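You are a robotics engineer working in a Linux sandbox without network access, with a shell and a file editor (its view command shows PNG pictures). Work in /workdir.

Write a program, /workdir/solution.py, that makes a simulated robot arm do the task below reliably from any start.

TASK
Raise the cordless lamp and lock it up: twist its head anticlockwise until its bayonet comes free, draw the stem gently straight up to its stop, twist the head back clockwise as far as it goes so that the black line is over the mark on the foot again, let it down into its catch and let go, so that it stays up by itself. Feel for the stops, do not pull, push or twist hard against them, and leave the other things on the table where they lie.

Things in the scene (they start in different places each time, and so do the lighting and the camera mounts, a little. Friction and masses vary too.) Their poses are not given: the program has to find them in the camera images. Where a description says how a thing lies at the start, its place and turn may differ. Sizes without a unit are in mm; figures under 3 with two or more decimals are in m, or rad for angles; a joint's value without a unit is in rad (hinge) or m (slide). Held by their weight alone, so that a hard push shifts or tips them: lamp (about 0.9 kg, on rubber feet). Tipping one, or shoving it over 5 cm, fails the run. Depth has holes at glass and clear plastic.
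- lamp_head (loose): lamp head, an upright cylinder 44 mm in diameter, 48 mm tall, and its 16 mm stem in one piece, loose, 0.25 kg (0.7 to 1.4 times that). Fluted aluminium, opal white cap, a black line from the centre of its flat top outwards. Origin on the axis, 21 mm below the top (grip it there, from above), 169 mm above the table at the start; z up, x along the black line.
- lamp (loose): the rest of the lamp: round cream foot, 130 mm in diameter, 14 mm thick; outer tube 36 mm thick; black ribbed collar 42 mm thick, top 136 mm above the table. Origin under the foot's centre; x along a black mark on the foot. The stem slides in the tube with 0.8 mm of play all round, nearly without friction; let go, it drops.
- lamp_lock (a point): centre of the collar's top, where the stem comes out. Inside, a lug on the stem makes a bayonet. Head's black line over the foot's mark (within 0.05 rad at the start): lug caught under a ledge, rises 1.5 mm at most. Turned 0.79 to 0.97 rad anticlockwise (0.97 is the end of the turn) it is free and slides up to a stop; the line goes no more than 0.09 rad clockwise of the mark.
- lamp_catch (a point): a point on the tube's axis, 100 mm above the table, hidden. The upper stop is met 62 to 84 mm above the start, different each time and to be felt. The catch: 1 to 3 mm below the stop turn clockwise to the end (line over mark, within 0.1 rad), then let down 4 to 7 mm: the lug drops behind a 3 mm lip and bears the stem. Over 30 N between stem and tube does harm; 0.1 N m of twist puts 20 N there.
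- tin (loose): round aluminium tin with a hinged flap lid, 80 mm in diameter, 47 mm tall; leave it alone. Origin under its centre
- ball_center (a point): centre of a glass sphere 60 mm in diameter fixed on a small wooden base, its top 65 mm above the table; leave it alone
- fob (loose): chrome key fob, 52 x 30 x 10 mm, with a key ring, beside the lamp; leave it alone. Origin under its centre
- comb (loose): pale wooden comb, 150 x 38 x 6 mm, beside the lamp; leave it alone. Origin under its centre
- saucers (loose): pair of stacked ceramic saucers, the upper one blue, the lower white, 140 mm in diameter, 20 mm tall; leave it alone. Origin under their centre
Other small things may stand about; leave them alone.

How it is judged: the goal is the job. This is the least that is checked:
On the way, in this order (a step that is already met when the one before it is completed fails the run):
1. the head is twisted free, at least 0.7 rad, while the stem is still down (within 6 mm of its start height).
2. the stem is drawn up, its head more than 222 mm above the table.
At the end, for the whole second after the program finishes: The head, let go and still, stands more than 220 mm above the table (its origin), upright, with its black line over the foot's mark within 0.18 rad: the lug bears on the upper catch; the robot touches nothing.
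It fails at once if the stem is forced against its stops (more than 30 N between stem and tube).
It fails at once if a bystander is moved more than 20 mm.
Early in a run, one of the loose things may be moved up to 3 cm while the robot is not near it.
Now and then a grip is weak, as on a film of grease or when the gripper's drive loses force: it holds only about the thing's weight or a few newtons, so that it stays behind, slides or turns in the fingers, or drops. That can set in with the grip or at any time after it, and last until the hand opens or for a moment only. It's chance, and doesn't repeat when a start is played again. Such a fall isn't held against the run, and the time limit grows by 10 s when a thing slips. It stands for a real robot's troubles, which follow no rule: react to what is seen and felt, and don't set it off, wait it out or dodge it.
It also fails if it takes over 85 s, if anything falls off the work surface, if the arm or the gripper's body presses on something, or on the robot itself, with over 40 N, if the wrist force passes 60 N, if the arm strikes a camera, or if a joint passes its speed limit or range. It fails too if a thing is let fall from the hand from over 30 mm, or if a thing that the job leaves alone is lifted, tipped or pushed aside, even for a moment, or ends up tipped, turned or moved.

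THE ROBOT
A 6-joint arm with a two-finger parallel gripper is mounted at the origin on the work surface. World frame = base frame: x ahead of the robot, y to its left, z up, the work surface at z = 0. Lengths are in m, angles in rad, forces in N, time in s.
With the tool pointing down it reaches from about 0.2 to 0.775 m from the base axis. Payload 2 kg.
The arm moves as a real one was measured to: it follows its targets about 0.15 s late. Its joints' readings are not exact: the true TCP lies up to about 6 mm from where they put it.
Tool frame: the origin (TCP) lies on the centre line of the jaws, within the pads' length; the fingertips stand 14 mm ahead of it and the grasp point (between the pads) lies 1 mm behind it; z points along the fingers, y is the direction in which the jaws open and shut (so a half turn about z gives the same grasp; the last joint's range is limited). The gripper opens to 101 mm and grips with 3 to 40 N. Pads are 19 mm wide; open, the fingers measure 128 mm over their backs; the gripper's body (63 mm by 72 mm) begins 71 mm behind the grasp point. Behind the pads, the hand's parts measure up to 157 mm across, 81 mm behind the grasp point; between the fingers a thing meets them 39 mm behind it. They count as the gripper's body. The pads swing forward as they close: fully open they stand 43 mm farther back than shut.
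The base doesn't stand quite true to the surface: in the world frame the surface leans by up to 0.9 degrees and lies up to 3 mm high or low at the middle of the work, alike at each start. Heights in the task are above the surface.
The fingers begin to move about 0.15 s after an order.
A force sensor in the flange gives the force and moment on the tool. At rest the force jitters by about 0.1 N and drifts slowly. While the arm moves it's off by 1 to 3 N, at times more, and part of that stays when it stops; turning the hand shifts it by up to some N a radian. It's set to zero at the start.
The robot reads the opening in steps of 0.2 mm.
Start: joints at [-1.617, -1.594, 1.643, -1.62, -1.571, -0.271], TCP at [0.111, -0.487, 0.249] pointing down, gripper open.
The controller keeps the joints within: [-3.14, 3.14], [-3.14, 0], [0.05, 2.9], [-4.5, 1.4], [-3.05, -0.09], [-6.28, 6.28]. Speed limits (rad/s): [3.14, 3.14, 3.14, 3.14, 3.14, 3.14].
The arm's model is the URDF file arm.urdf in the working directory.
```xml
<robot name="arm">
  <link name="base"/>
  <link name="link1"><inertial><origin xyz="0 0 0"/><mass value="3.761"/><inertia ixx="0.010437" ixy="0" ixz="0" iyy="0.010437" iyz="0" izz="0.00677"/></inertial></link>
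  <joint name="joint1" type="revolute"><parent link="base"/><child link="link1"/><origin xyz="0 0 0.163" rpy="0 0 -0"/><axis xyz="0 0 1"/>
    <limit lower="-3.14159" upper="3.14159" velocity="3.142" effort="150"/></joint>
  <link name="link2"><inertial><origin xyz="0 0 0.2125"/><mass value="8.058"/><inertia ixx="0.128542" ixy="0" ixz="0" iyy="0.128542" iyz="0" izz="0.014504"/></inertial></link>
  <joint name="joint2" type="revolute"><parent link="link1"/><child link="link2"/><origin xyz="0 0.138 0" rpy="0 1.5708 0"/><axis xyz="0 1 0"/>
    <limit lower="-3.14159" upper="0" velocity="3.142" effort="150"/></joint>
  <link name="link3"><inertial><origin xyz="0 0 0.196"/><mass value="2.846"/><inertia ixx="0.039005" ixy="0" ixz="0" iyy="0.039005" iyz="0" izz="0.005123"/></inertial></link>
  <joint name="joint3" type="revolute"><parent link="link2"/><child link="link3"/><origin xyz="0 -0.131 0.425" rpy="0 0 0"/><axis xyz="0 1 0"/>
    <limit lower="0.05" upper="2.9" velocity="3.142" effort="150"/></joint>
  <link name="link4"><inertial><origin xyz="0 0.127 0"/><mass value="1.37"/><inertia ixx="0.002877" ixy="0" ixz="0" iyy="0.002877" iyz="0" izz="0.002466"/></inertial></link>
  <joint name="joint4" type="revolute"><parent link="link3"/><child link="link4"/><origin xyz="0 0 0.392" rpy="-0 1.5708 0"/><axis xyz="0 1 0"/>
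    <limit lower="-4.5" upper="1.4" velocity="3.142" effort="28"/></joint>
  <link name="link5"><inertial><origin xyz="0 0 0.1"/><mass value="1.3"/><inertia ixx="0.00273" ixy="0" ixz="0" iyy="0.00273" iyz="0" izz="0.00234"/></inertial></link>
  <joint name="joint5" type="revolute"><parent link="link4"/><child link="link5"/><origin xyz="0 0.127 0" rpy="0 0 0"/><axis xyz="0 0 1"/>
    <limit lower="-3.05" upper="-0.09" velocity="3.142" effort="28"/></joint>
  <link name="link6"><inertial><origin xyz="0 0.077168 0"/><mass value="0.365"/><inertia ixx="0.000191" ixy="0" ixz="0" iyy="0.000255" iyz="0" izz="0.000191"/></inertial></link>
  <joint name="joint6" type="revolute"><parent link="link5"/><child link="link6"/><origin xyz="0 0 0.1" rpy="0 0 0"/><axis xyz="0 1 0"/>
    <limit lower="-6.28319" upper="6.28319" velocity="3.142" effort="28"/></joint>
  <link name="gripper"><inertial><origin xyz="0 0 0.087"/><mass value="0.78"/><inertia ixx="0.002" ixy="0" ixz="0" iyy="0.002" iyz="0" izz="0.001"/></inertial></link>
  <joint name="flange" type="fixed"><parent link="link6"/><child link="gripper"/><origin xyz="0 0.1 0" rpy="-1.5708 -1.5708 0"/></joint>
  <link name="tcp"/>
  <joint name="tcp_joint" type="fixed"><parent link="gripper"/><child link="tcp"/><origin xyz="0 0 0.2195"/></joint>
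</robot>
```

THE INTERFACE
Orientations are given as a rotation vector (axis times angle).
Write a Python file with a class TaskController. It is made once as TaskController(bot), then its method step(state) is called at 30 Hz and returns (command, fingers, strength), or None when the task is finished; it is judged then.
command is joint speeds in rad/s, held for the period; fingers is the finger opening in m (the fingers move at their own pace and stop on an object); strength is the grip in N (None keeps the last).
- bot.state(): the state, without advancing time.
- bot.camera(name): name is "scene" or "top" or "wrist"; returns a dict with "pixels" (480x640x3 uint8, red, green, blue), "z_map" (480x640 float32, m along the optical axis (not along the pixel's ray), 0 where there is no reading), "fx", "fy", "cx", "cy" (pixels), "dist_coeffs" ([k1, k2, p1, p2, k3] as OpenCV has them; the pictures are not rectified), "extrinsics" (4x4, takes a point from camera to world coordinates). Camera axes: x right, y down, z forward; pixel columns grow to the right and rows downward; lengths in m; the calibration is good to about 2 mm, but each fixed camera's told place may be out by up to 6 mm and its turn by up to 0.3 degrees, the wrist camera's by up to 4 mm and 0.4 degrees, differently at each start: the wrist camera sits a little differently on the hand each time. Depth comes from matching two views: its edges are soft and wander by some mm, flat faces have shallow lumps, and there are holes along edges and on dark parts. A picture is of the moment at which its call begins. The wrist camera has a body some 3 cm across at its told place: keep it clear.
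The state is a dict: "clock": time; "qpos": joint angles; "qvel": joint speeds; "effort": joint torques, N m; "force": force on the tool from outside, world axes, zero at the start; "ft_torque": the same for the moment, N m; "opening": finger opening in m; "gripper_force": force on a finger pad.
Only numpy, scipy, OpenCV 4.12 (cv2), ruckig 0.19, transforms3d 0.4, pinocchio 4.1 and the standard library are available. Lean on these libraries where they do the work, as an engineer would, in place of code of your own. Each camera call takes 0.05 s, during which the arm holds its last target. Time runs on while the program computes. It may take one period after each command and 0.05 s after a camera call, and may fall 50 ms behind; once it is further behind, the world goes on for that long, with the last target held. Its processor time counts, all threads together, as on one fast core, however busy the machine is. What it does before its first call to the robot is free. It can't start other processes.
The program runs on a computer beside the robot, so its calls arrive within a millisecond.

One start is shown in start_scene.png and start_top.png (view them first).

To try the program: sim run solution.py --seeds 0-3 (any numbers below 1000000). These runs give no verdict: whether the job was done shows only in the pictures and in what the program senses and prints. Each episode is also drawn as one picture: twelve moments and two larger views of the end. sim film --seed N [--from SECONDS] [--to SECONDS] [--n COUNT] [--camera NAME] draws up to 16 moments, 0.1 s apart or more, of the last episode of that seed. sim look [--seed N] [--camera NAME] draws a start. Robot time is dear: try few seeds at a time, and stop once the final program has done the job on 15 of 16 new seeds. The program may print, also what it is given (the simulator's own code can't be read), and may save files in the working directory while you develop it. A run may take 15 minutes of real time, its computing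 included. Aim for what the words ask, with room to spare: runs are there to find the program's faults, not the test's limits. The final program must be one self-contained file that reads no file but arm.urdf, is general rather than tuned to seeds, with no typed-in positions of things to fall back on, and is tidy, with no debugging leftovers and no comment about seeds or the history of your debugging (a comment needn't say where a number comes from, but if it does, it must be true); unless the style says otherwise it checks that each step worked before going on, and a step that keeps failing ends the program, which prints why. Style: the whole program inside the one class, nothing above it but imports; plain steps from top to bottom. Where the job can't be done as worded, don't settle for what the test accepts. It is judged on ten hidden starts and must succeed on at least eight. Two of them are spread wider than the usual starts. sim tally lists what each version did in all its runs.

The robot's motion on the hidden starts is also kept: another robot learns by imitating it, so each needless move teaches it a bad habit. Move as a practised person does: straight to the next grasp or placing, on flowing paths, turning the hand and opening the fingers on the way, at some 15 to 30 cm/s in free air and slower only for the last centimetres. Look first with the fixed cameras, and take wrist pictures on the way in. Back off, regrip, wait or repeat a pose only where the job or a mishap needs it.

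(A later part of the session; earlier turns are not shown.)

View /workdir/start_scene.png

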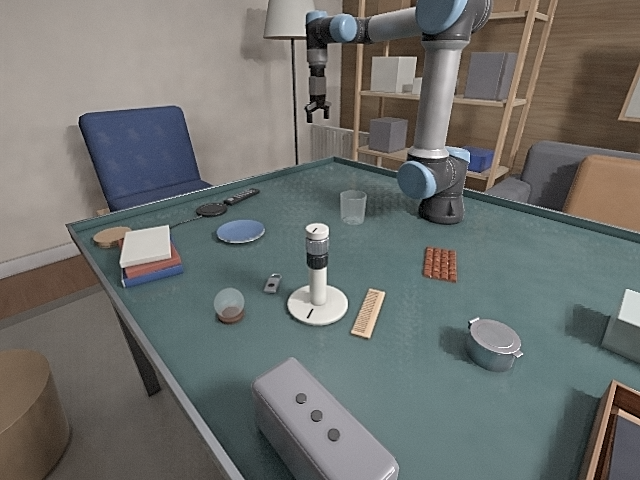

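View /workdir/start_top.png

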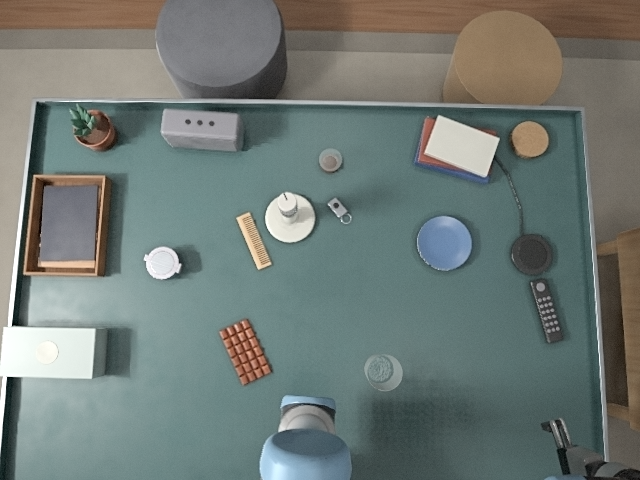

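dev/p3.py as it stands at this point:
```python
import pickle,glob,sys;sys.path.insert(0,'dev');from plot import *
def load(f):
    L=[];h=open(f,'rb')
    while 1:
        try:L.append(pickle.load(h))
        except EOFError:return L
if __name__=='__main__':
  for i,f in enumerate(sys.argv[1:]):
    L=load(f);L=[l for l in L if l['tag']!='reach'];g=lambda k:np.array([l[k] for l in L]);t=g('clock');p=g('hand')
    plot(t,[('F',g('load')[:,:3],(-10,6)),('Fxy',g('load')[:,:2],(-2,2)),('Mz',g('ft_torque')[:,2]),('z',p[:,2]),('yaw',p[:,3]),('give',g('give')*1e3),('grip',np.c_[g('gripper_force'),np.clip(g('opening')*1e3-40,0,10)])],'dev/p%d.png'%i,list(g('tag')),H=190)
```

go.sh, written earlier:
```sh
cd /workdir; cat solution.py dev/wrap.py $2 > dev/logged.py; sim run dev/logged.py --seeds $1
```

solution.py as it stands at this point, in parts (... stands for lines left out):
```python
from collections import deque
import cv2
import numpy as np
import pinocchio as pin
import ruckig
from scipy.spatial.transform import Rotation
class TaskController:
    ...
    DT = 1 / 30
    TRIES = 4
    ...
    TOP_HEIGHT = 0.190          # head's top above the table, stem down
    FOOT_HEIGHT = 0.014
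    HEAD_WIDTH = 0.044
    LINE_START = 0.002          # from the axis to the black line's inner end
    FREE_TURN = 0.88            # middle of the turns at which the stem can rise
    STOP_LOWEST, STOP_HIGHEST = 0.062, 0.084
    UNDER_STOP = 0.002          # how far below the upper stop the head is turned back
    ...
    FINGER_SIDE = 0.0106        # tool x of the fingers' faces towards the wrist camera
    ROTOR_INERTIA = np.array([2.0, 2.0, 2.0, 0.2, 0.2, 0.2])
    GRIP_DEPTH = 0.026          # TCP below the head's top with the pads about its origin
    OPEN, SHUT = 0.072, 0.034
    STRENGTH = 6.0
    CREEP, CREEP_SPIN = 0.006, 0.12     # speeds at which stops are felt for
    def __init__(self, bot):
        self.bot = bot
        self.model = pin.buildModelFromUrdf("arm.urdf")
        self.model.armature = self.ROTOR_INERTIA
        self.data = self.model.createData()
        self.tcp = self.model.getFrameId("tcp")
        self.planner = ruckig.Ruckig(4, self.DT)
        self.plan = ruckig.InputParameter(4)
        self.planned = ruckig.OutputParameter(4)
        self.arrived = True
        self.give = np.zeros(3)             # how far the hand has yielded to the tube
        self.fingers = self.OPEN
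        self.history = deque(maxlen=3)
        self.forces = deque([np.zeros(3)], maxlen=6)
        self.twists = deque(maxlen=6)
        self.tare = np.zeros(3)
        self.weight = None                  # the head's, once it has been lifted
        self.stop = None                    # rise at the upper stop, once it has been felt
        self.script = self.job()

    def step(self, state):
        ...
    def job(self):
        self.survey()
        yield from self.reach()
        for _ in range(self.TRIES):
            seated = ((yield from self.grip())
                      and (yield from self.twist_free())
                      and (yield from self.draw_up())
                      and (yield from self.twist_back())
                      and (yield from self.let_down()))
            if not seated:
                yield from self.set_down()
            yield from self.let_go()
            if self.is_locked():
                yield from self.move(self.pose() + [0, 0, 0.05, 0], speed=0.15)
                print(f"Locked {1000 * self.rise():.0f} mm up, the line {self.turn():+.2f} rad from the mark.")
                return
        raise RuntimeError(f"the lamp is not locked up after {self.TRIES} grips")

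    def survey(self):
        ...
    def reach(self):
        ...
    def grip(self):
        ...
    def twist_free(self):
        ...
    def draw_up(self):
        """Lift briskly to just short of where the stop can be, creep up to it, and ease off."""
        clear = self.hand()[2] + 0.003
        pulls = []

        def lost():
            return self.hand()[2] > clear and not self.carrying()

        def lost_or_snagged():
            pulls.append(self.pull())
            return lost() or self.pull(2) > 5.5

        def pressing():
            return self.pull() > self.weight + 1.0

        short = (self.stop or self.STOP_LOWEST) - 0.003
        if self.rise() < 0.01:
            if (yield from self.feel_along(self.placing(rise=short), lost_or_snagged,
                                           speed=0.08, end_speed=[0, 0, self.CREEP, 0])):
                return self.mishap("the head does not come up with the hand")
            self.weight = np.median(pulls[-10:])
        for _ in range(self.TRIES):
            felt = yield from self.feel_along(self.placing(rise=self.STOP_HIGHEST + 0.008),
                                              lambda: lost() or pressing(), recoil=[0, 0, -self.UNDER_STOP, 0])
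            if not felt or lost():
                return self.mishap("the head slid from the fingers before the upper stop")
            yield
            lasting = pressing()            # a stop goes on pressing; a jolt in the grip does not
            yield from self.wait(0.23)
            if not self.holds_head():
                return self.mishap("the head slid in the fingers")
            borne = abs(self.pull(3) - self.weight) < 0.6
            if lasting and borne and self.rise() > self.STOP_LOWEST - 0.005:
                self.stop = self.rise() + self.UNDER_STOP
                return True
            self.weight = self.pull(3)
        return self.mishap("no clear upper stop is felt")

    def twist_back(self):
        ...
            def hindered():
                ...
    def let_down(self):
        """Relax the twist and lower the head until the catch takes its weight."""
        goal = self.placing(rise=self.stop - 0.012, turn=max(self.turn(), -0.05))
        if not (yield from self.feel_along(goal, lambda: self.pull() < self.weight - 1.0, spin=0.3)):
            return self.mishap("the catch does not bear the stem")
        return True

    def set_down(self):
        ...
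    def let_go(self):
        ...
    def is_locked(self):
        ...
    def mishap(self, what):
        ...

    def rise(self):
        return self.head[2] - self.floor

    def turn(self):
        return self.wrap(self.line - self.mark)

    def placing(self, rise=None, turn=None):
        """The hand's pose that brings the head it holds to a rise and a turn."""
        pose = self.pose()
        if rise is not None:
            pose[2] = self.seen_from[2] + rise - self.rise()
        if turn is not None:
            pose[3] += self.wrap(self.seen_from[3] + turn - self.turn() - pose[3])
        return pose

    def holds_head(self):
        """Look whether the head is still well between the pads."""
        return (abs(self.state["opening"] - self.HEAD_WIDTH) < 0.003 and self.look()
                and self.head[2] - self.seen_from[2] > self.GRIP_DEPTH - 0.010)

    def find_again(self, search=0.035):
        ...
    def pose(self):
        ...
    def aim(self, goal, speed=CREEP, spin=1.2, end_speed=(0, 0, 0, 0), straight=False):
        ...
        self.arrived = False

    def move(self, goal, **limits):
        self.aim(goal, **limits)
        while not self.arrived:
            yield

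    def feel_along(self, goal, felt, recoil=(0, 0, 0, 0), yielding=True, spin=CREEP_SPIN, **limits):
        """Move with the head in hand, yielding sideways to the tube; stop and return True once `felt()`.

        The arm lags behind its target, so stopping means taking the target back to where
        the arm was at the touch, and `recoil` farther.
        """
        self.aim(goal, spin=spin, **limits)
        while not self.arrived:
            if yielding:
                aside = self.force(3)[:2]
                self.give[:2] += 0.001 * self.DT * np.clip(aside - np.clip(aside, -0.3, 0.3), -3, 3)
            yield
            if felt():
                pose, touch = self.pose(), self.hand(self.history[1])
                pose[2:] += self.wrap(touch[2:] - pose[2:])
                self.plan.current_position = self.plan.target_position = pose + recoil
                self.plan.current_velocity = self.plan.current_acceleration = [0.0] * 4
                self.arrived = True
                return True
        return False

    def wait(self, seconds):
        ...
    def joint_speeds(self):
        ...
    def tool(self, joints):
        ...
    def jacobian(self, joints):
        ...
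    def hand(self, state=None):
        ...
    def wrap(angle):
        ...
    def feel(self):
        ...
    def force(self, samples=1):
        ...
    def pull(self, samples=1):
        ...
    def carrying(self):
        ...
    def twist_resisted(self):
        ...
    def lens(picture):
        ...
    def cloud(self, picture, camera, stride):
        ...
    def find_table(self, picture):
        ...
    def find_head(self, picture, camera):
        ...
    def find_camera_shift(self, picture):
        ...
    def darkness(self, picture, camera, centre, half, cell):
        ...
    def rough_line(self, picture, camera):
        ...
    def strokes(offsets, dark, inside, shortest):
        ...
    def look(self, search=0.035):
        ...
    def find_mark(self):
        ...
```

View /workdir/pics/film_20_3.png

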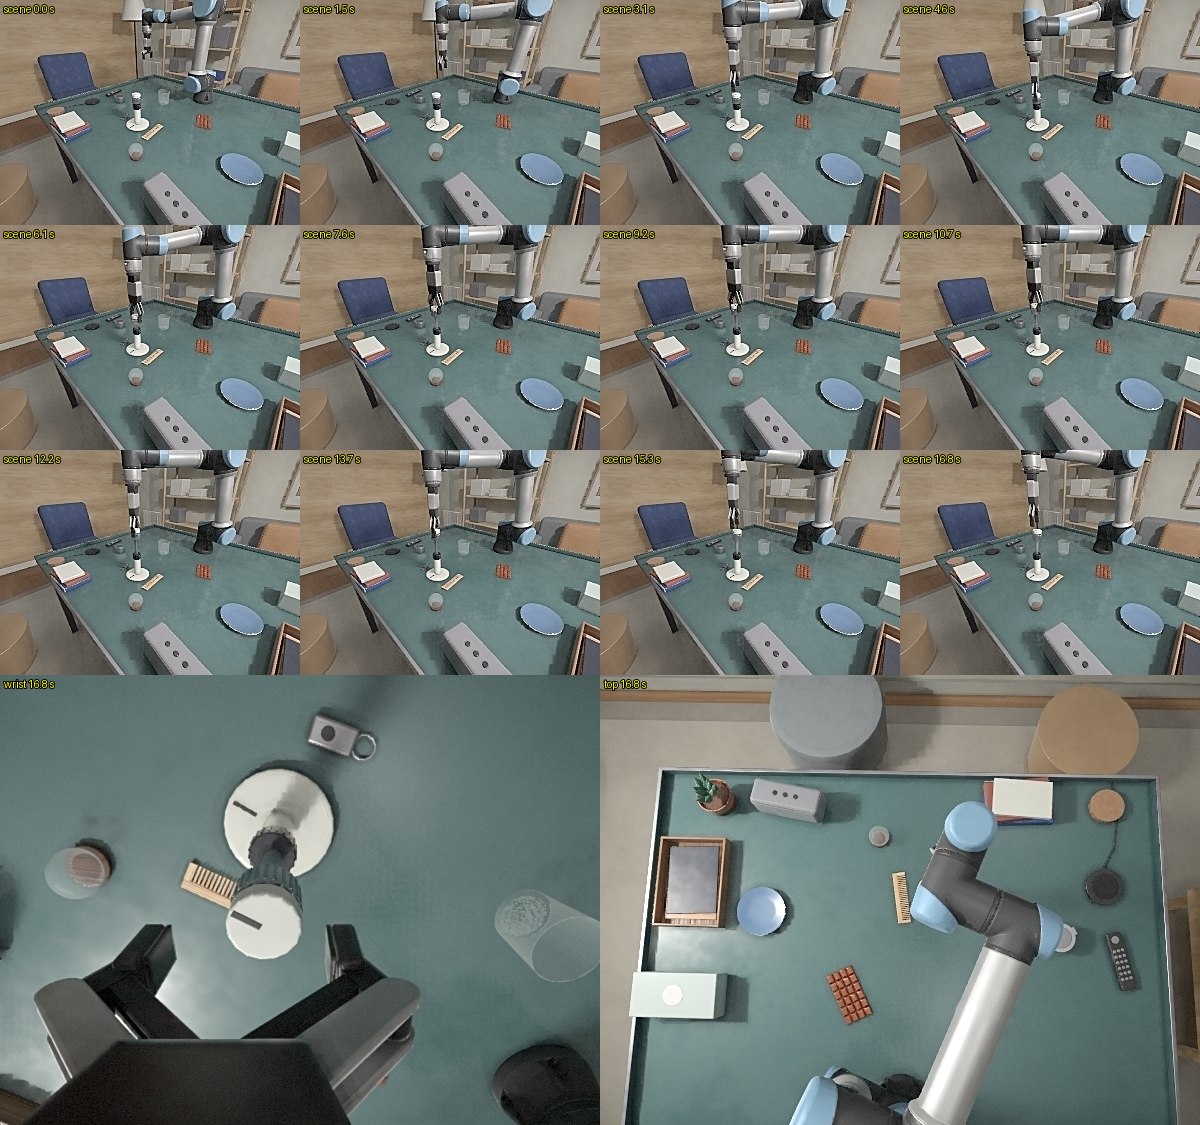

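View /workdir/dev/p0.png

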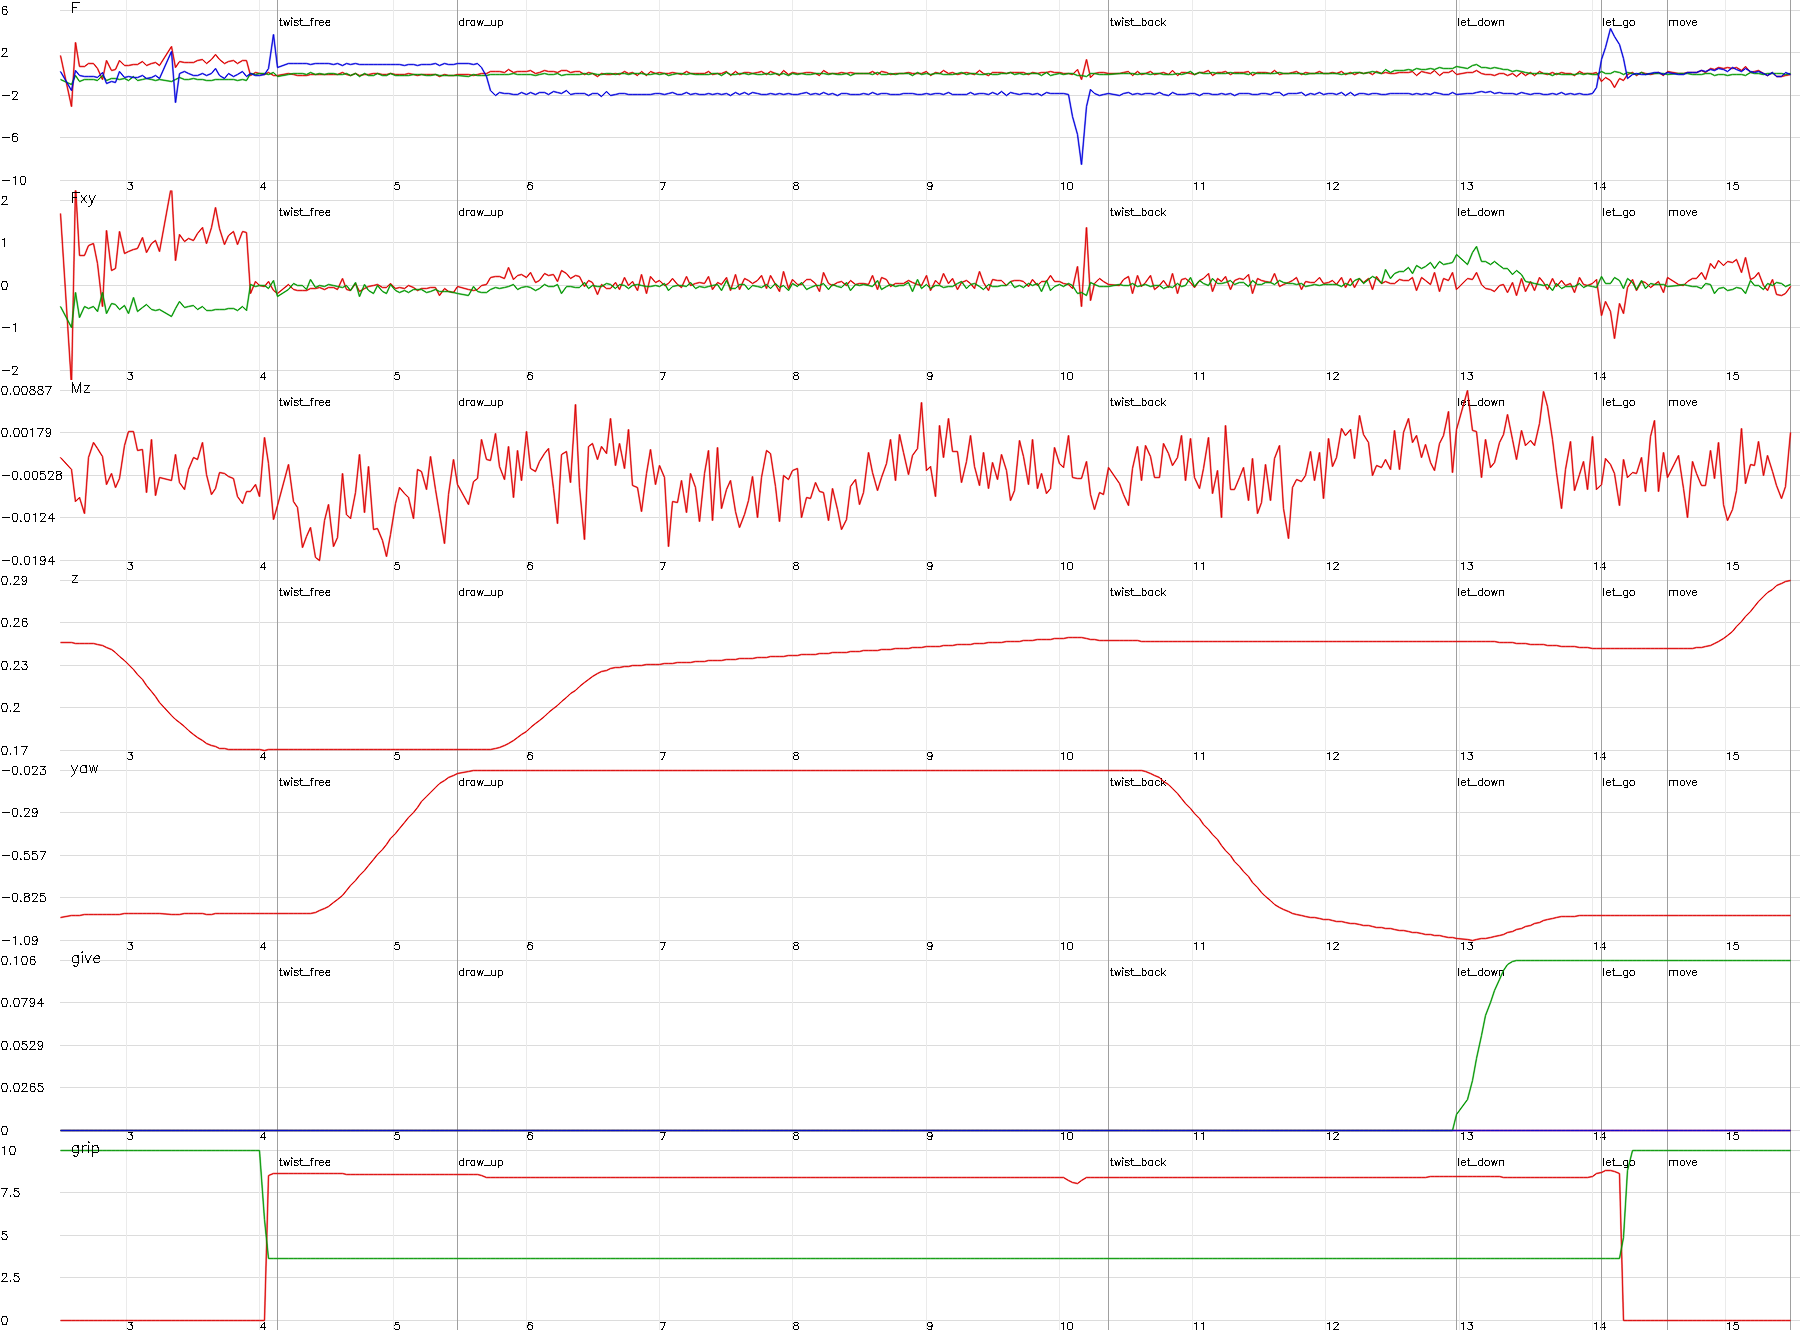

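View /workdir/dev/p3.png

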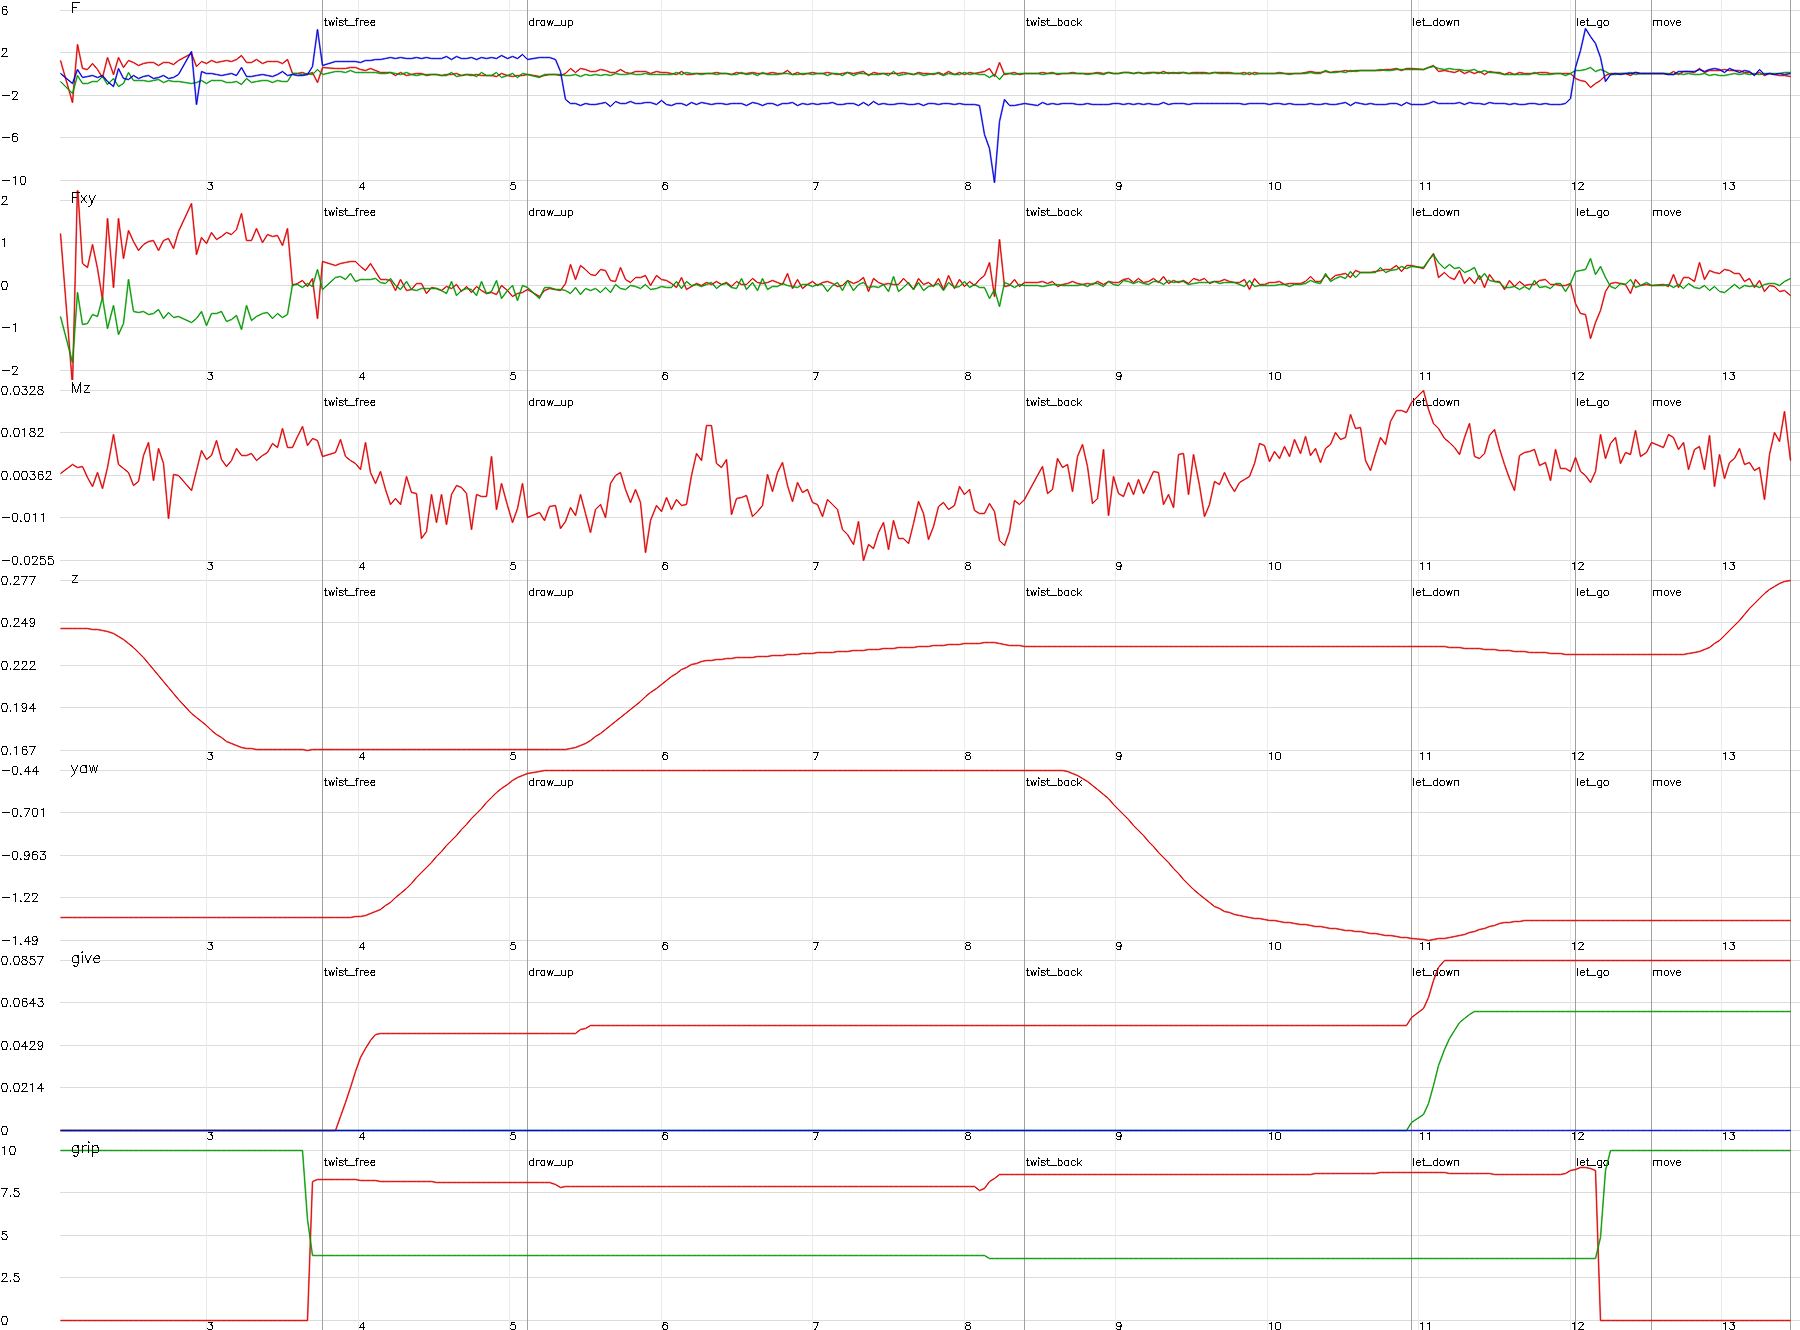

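```bash
cd /workdir; python3 - <<'E'
s=open('solution.py').read()
def rep(a,b):
    global s
    assert a in s,a
    s=s.replace(a,b)
rep("""                self.arrived = True
                return True""","""                self.arrived = True
                yield
                return True""")
rep("""            yield
            lasting = pressing() ""","""            lasting = pressing() ""","") if 0 else None
rep("""            yield
            lasting = pressing()""","""            lasting = pressing()""")
rep("""        for _ in range(self.TRIES):
            felt = yield""","""        for _ in range(self.TRIES):
            depth = self.depth()
            felt = yield""")
rep("""            borne = abs(self.pull(3) - self.weight) < 0.6
            if lasting and borne and""","""            steady = abs(self.depth() - depth) < 0.001 and abs(self.pull(3) - self.weight) < 0.6
            if lasting and steady and""")
rep("""        return (abs(self.state["opening"] - self.HEAD_WIDTH) < 0.003 and self.look()
                and self.head[2] - self.seen_from[2] > self.GRIP_DEPTH - 0.010)""","""        closed_on_it = abs(self.state["opening"] - self.HEAD_WIDTH) < 0.003
        return closed_on_it and self.look() and self.depth() > self.GRIP_DEPTH - 0.010""")
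rep("""    def placing(""",'''    def depth(self):
        """How deep the head is in the hand."""
        return self.head[2] - self.seen_from[2]

    def placing(''')
rep("self.weight = None                  # the head's, once it has been lifted","self.weight = 2.5                   # the head's: nominal until it has been lifted")
open('solution.py','w').write(s)
E
cat > dev/inj.py <<'E'
    def step(s,state,_step=step):
        if not hasattr(s,'mode'):
            r=_step(s,state);s.mode=int(s.head[0]*1000+s.head[1]*1000+1000);s.t0=None
            s.mode={0:'lip',1:'top',2:'drop'}[0 if s.head[1]>0 and s.head[0]<.5 else 1 if s.head[0]>.5 else 2];print('INJECT',s.mode);return r
        r=_step(s,state)
        if r is None:
            for i in range(3):
                _Base.look(s);print('end',s.head*1000,s.turn())
            return r
        if s.mode=='drop' and hasattr(s,'floor') and hasattr(s,'axis') and s.t0 is None and s.fingers==s.SHUT and s.hand()[2]>s.floor+.015: s.t0=state['clock']
        if s.mode=='drop' and s.t0 and state['clock']<s.t0+.35: return r[0],.05,r[2]
        return r
    def twist_back(s):
        if s.mode=='top' and not s.t0:
            s.t0=1;return s.mishap('injected')
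        if s.mode=='lip' and not s.t0:
            s.t0=1;yield from s.move(s.placing(turn=.4));return s.mishap('injected')
        return (yield from super().twist_back())
E
sh dev/go.sh 0-2 dev/inj.py; python3 dev/p3.py $(ls dev/log/*|tail -3); ls dev/log/*|tail -3
```

```text
seed 0: ran (21.37 s)
  peaks (forces smoothed over 0.04 s; joint_speed as a share of its limit): {'wrist_N': 8.38, 'joint_speed': 0.38}
  printed:
    /workdir/dev/log/1799225765279245.pkl
    INJECT lip
    At 10.6 s injected.
    3.3:r-0.2 t0.002 h-5.6 | 4.2:r-0.1 t0.007 h26.0 | 5.5:r-0.2 t0.856 h25.9 | 9.7:r72.6 t0.878 h25.9 | 11.0:r72.3 t0.389 h25.9 | 12.3:r69.6 t0.421 h25.4 stop 0.0745531522536804 w 3.229688749414592 axis [0.455 0.016] mark -0.57 lean [-4.8  5. ]
    14.4:r70.1 t0.431 h26.3 | 15.8:r72.6 t0.426 h26.3 | 17.4:r72.3 t-0.093 h26.3 | 19.0:r66.4 t-0.032 h25.4 stop 0.07458116155126479 w 3.229688749414592 axis [0.455 0.016] mark -0.57 lean [-2.8  7. ]
    Locked 66 mm up, the line -0.03 rad from the mark.
    end [452.08513809  22.83357232 262.15178778] -0.034893369651244566
    end [452.08941806  22.78266034 262.24838701] -0.036987909148658016
    end [452.07347149  22.74986701 262.22509331] -0.03233063598258967
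seed 1: ran (25.57 s)
  peaks (forces smoothed over 0.04 s; joint_speed as a share of its limit): {'wrist_N': 6.42, 'joint_speed': 0.32}
  printed:
    /workdir/dev/log/1799225765280565.pkl
    INJECT top
    At 6.3 s the head does not come up with the hand.
    3.6:r0.3 t0.004 h-5.7 | 4.6:r0.4 t0.005 h26.0 | 5.9:r0.4 t0.850 h26.1 | 7.2:r0.3 t0.869 h24.2 stop None w 2.5 axis [0.602 0.043] mark 0.55 lean [-0.6  0.3]
    At 12.3 s injected.
    7.2:r0.3 t0.871 h24.2 | 8.1:r0.4 t0.869 h25.9 | 12.3:r73.1 t0.866 h25.9 | 12.8:r72.9 t0.866 h25.9 | 15.7:r0.3 t0.866 h25.9 stop 0.07508782189790797 w 1.7651120653258143 axis [0.601 0.044] mark 0.55 lean [-0.1  0.1]
    15.7:r0.3 t0.866 h25.9 | 16.4:r0.3 t0.870 h25.9 | 18.6:r73.2 t0.871 h25.9 | 21.6:r72.9 t-0.206 h25.8 | 23.2:r67.2 t-0.005 h25.2 stop 0.07518542565916947 w 1.7416514821309304 axis [0.601 0.044] mark 0.55 lean [-7.3  0.8]
    Locked 67 mm up, the line -0.00 rad from the mark.
    end [593.79049089  44.74602342 262.88476359] -0.014503099864239033
    end [593.65981057  44.746021   262.71800547] -0.01325241361327345
    end [593.6873535   44.7417932  262.74350834] -0.014224290786769789
seed 2: ran (18.52 s)
  peaks (forces smoothed over 0.04 s; joint_speed as a share of its limit): {'wrist_N': 7.97, 'joint_speed': 0.32}
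  printed:
    /workdir/dev/log/1799225765279248.pkl
    INJECT drop
    At 6.3 s the head slid from the fingers before the upper stop.
    2.8:r0.2 t0.009 h-6.5 | 3.8:r0.4 t0.014 h26.1 | 5.1:r0.4 t0.863 h26.1 | 7.3:r0.2 t0.870 h-28.2 stop None w 2.7760134580828204 axis [ 0.448 -0.152] mark -0.48 lean [0.2 0.6]
    7.8:r0.2 t0.869 h-5.9 | 8.8:r0.4 t0.884 h26.0 | 12.1:r67.2 t0.884 h26.1 | 14.5:r67.0 t-0.157 h26.0 | 16.1:r61.3 t-0.006 h25.4 stop 0.06923759842077049 w 2.779249739074043 axis [ 0.449 -0.152] mark -0.49 lean [-3.4  6.1]
    Locked 61 mm up, the line -0.00 rad from the mark.
    end [ 445.06156581 -145.67153054  253.79146427] -0.004947942840206387
    end [ 445.05090702 -145.70412633  253.84664588] -0.006061899656295555
    end [ 445.03170559 -145.71038076  253.84467069] -0.0061069372814452905
seed 0 drawn, picture: /workdir/pics/film_23_0.png
seed 1 drawn, picture: /workdir/pics/film_23_1.png
seed 2 drawn, picture: /workdir/pics/film_23_2.png
3 run
dev/log/1799225765279245.pkl
dev/log/1799225765279248.pkl
dev/log/1799225765280565.pkl
```

View /workdir/dev/p0.png

View /workdir/dev/p2.png

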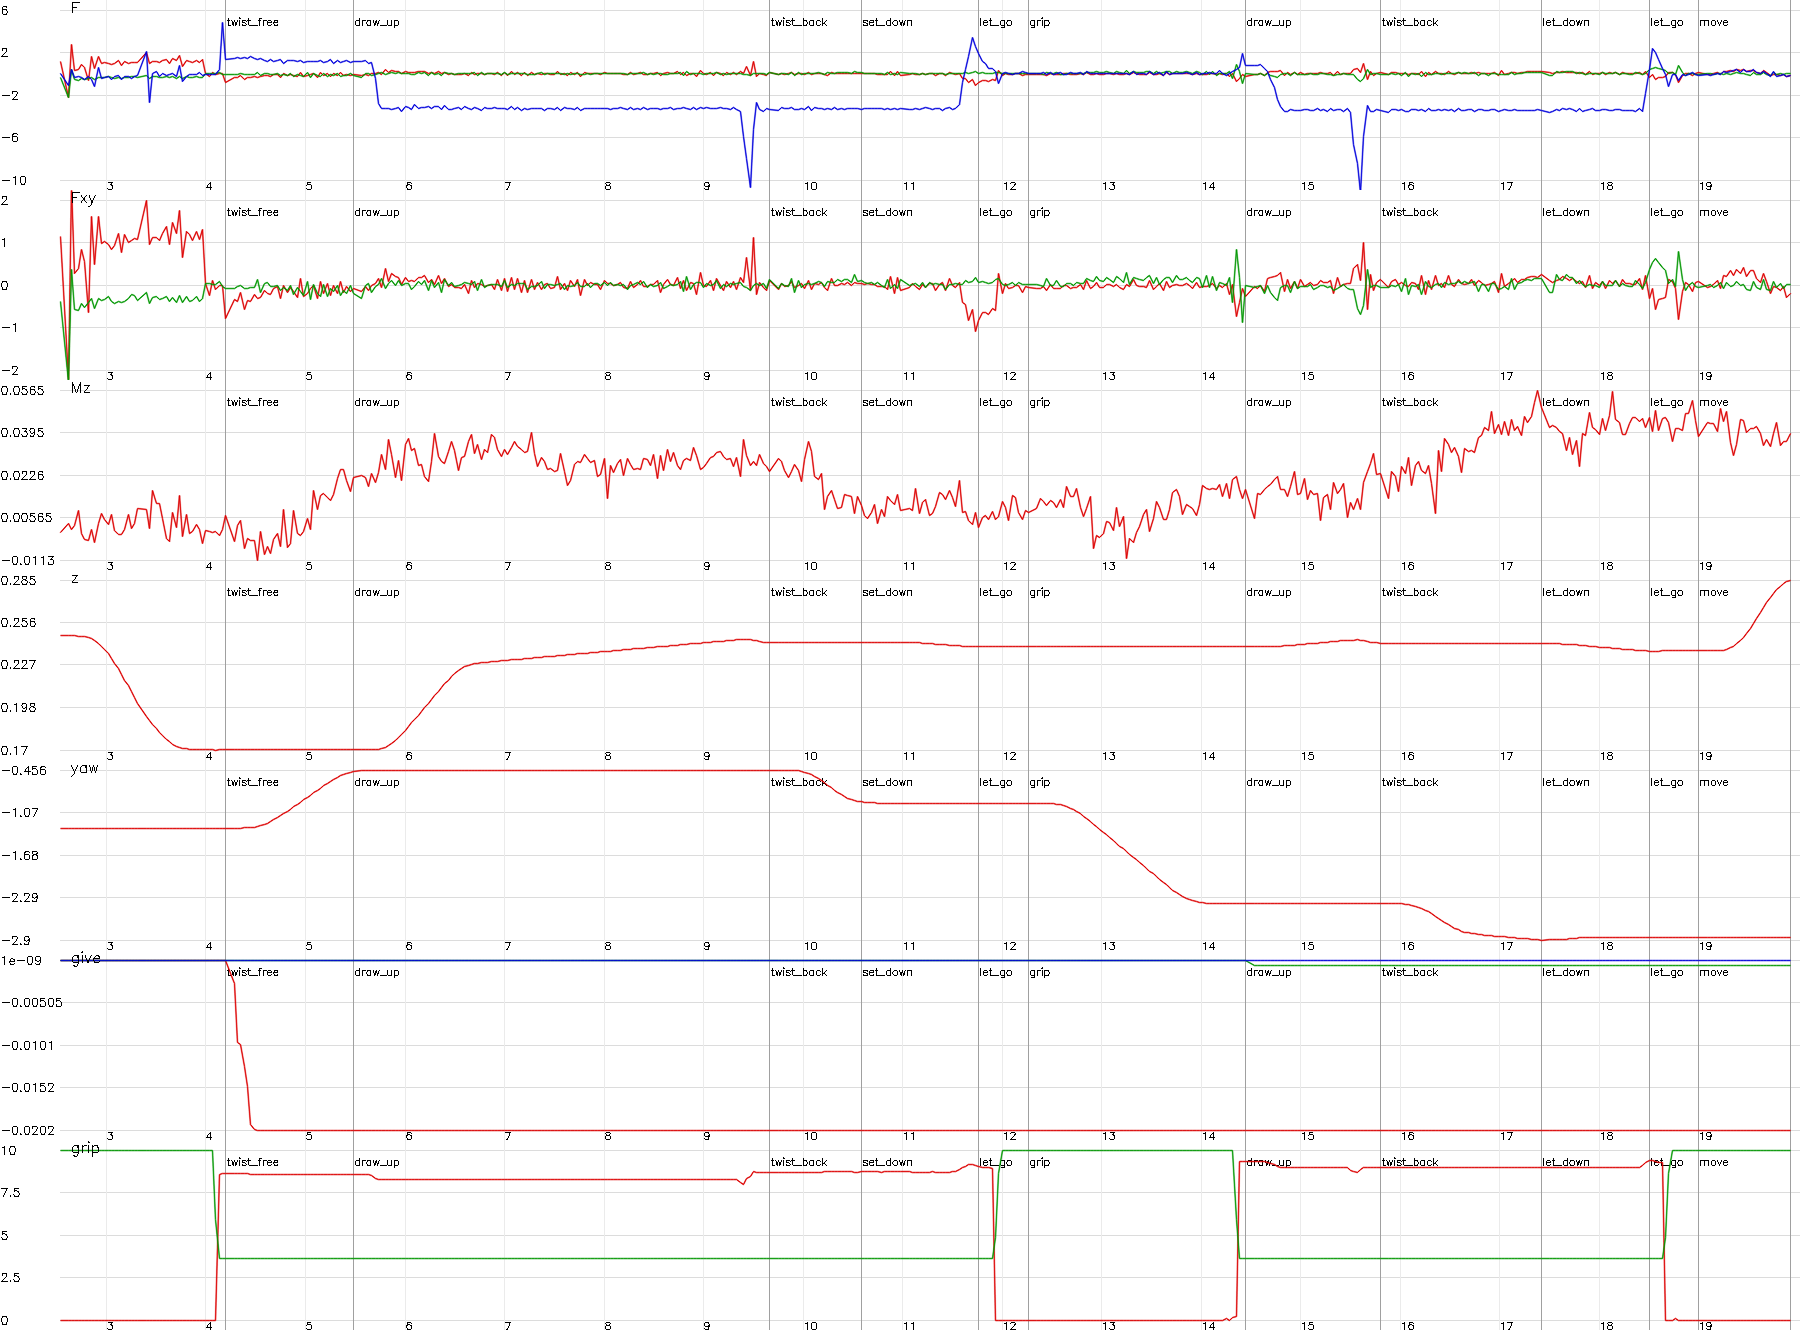

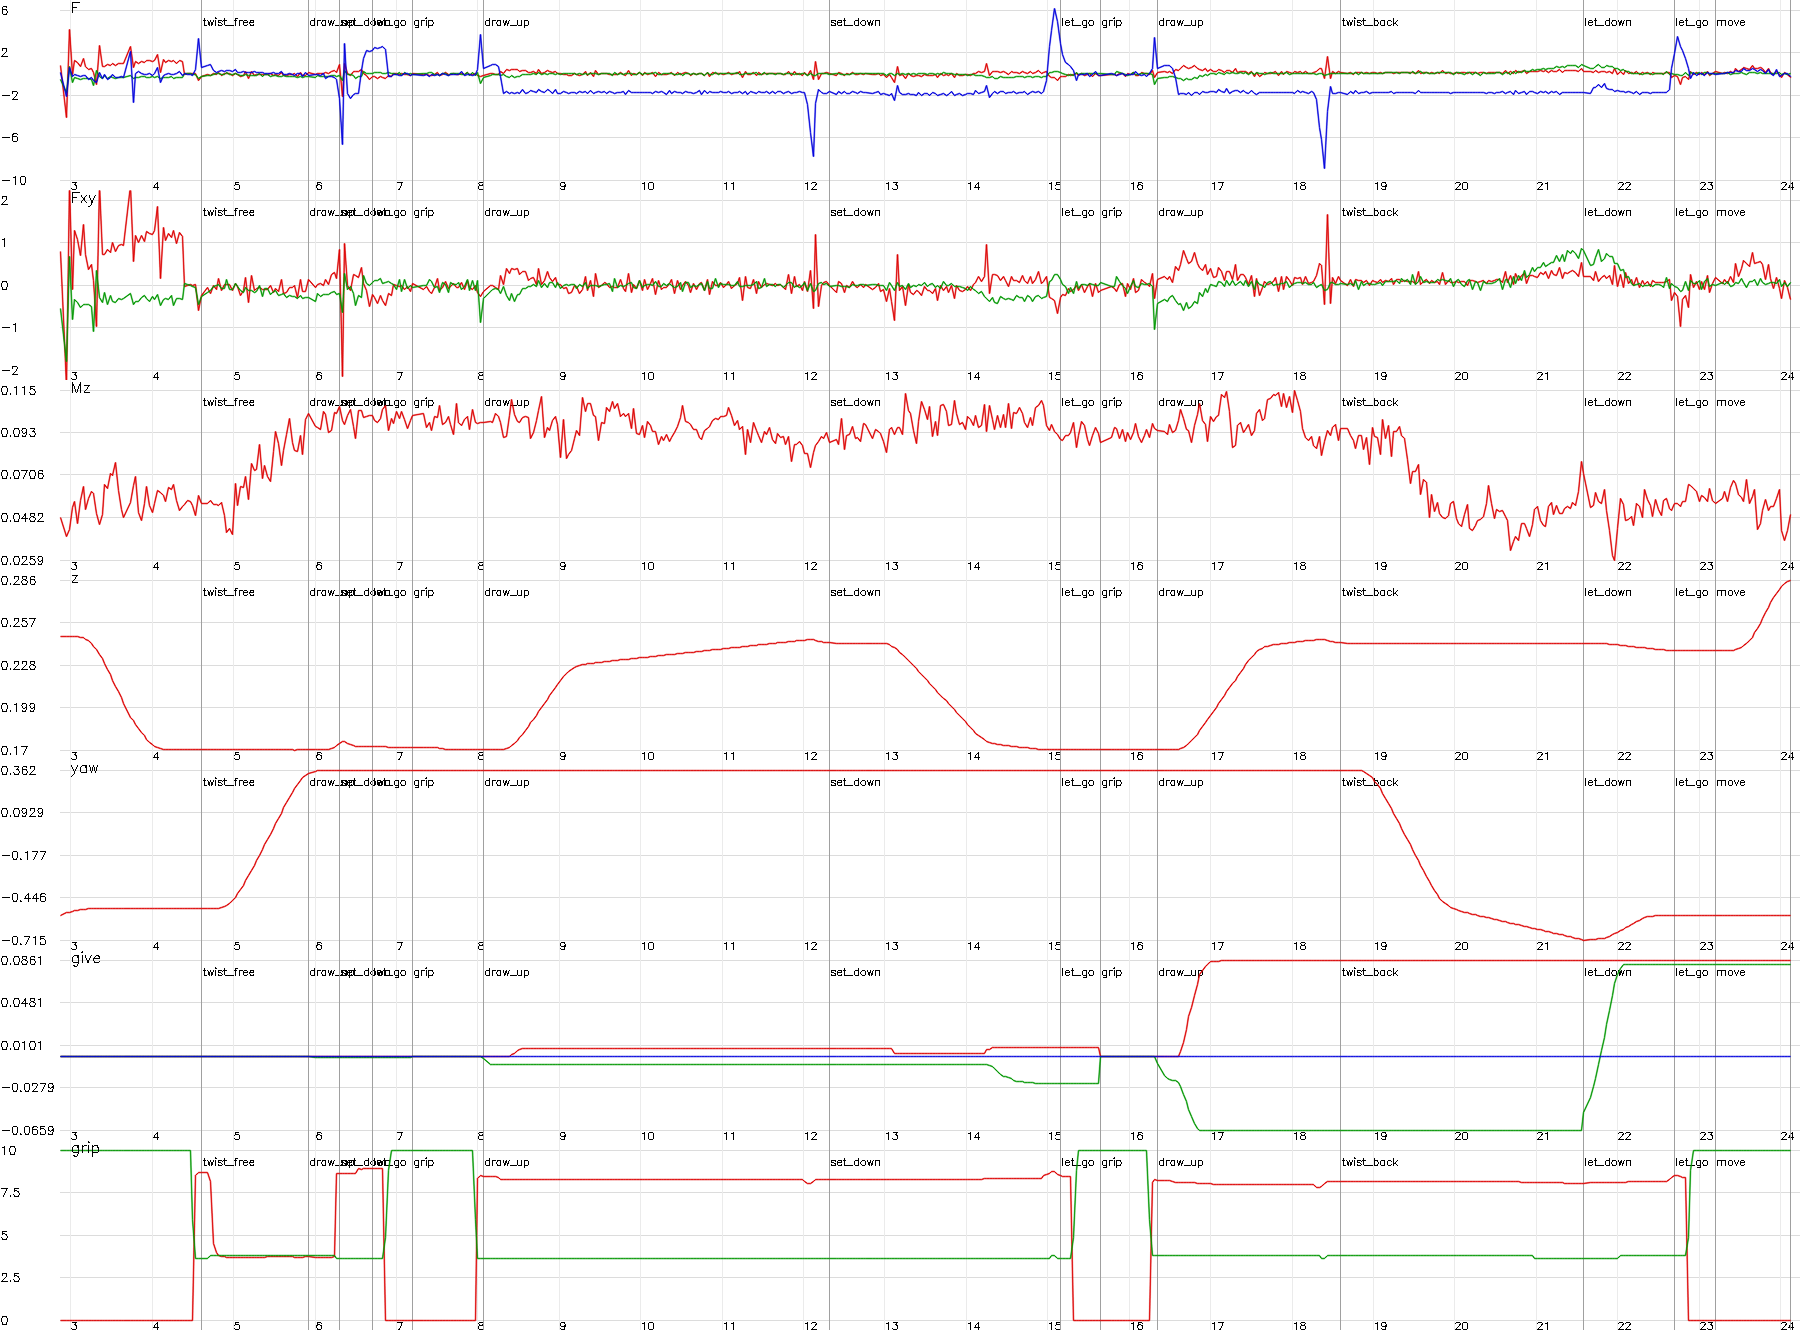

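```bash
cd /workdir; python3 - <<'E'
s=open('solution.py').read()
def rep(a,b):
    global s
    assert a in s,a
    s=s.replace(a,b)
rep("""        def lost_or_snagged():
            pulls.append(self.pull())
            return lost() or self.pull(2) > 5.5""","""        def snagged():
            pulls.append(self.pull())
            return self.pull(2) > 5.5""")
rep("rise=short), lost_or_snagged,","rise=short), snagged, lost,")
rep("""rise=self.STOP_HIGHEST + 0.008),
                                              lambda: lost() or pressing(), recoil""","""rise=self.STOP_HIGHEST + 0.008), pressing, lost,
                                              recoil""")
rep("lambda: self.pull() < self.weight - 1.0, spin","lambda: self.pull() < 0.5, spin")
a=s.index("    def feel_along");b=s.index("    def wait(")
s=s[:a]+'''    def feel_along(self, goal, felt, lost=lambda: False, recoil=(0, 0, 0, 0), yielding=True,
                   spin=CREEP_SPIN, **limits):
        """Move with the head in hand, yielding sideways to the tube; True if `felt` or `lost` cut it short.

        The arm lags behind its target, so at a touch the target is taken back to where
        the arm was, and `recoil` farther.
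        """
        self.aim(goal, spin=spin, **limits)
        while not self.arrived:
            if yielding:
                aside = self.force(3)[:2]
                self.give[:2] += 0.001 * self.DT * np.clip(aside - np.clip(aside, -0.3, 0.3), -3, 3)
            yield
            if lost():
                self.halt(self.pose())
                return True
            if felt():
                pose, touch = self.pose(), self.hand(self.history[1])
                pose[2:] += self.wrap(touch[2:] - pose[2:])
                self.halt(pose + recoil)
                yield
                return True
        return False

    def halt(self, pose):
        self.plan.current_position = self.plan.target_position = pose
        self.plan.current_velocity = self.plan.current_acceleration = [0.0] * 4
        self.arrived = True

'''+s[b:]
open('solution.py','w').write(s)
E
sim run solution.py --seeds 100-107
```

```text
seed 100: ran (17.7 s)
  peaks (forces smoothed over 0.04 s; joint_speed as a share of its limit): {'wrist_N': 6.06, 'joint_speed': 0.32}
  printed:
    Locked 70 mm up, the line +0.04 rad from the mark.
seed 101: ran (24.13 s)
  peaks (forces smoothed over 0.04 s; joint_speed as a share of its limit): {'wrist_N': 6.69, 'joint_speed': 0.38}
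  printed:
    At 4.8 s the head resists the anticlockwise turn.
    At 14.6 s the head does not turn back to the mark.
    Locked 76 mm up, the line +0.03 rad from the mark.
seed 102: ran (18.88 s)
  peaks (forces smoothed over 0.04 s; joint_speed as a share of its limit): {'wrist_N': 5.88, 'joint_speed': 0.32}
  printed:
    Giving up: the wrist camera does not find the lamp's head.
seed 103: ran (15.52 s)
  peaks (forces smoothed over 0.04 s; joint_speed as a share of its limit): {'wrist_N': 8.01, 'joint_speed': 0.32}
  printed:
    Locked 70 mm up, the line -0.01 rad from the mark.
seed 104: ran (15.95 s)
  peaks (forces smoothed over 0.04 s; joint_speed as a share of its limit): {'wrist_N': 7.0, 'joint_speed': 0.32}
  printed:
    Locked 69 mm up, the line +0.01 rad from the mark.
seed 105: ran (24.43 s)
  peaks (forces smoothed over 0.04 s; joint_speed as a share of its limit): {'wrist_N': 7.05, 'joint_speed': 0.38}
  printed:
    At 5.8 s the head resists the anticlockwise turn.
    At 14.2 s the head does not turn back to the mark.
    Locked 68 mm up, the line +0.01 rad from the mark.
seed 106: ran (15.02 s)
  peaks (forces smoothed over 0.04 s; joint_speed as a share of its limit): {'wrist_N': 6.56, 'joint_speed': 0.32}
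  printed:
    Locked 62 mm up, the line +0.00 rad from the mark.
seed 107: ran (15.67 s)
  peaks (forces smoothed over 0.04 s; joint_speed as a share of its limit): {'wrist_N': 7.62, 'joint_speed': 0.32}
  printed:
    At 5.6 s the head resists the anticlockwise turn.
    Locked 58 mm up, the line +0.03 rad from the mark.
seed 100 drawn, picture: /workdir/pics/film_31_100.png
seed 101 drawn, picture: /workdir/pics/film_31_101.png
seed 102 drawn, picture: /workdir/pics/film_31_102.png
seed 103 drawn, picture: /workdir/pics/film_31_103.png
seed 104 drawn, picture: /workdir/pics/film_31_104.png
seed 105 drawn, picture: /workdir/pics/film_31_105.png
seed 106 drawn, picture: /workdir/pics/film_31_106.png
seed 107 drawn, picture: /workdir/pics/film_31_107.png
8 run
```

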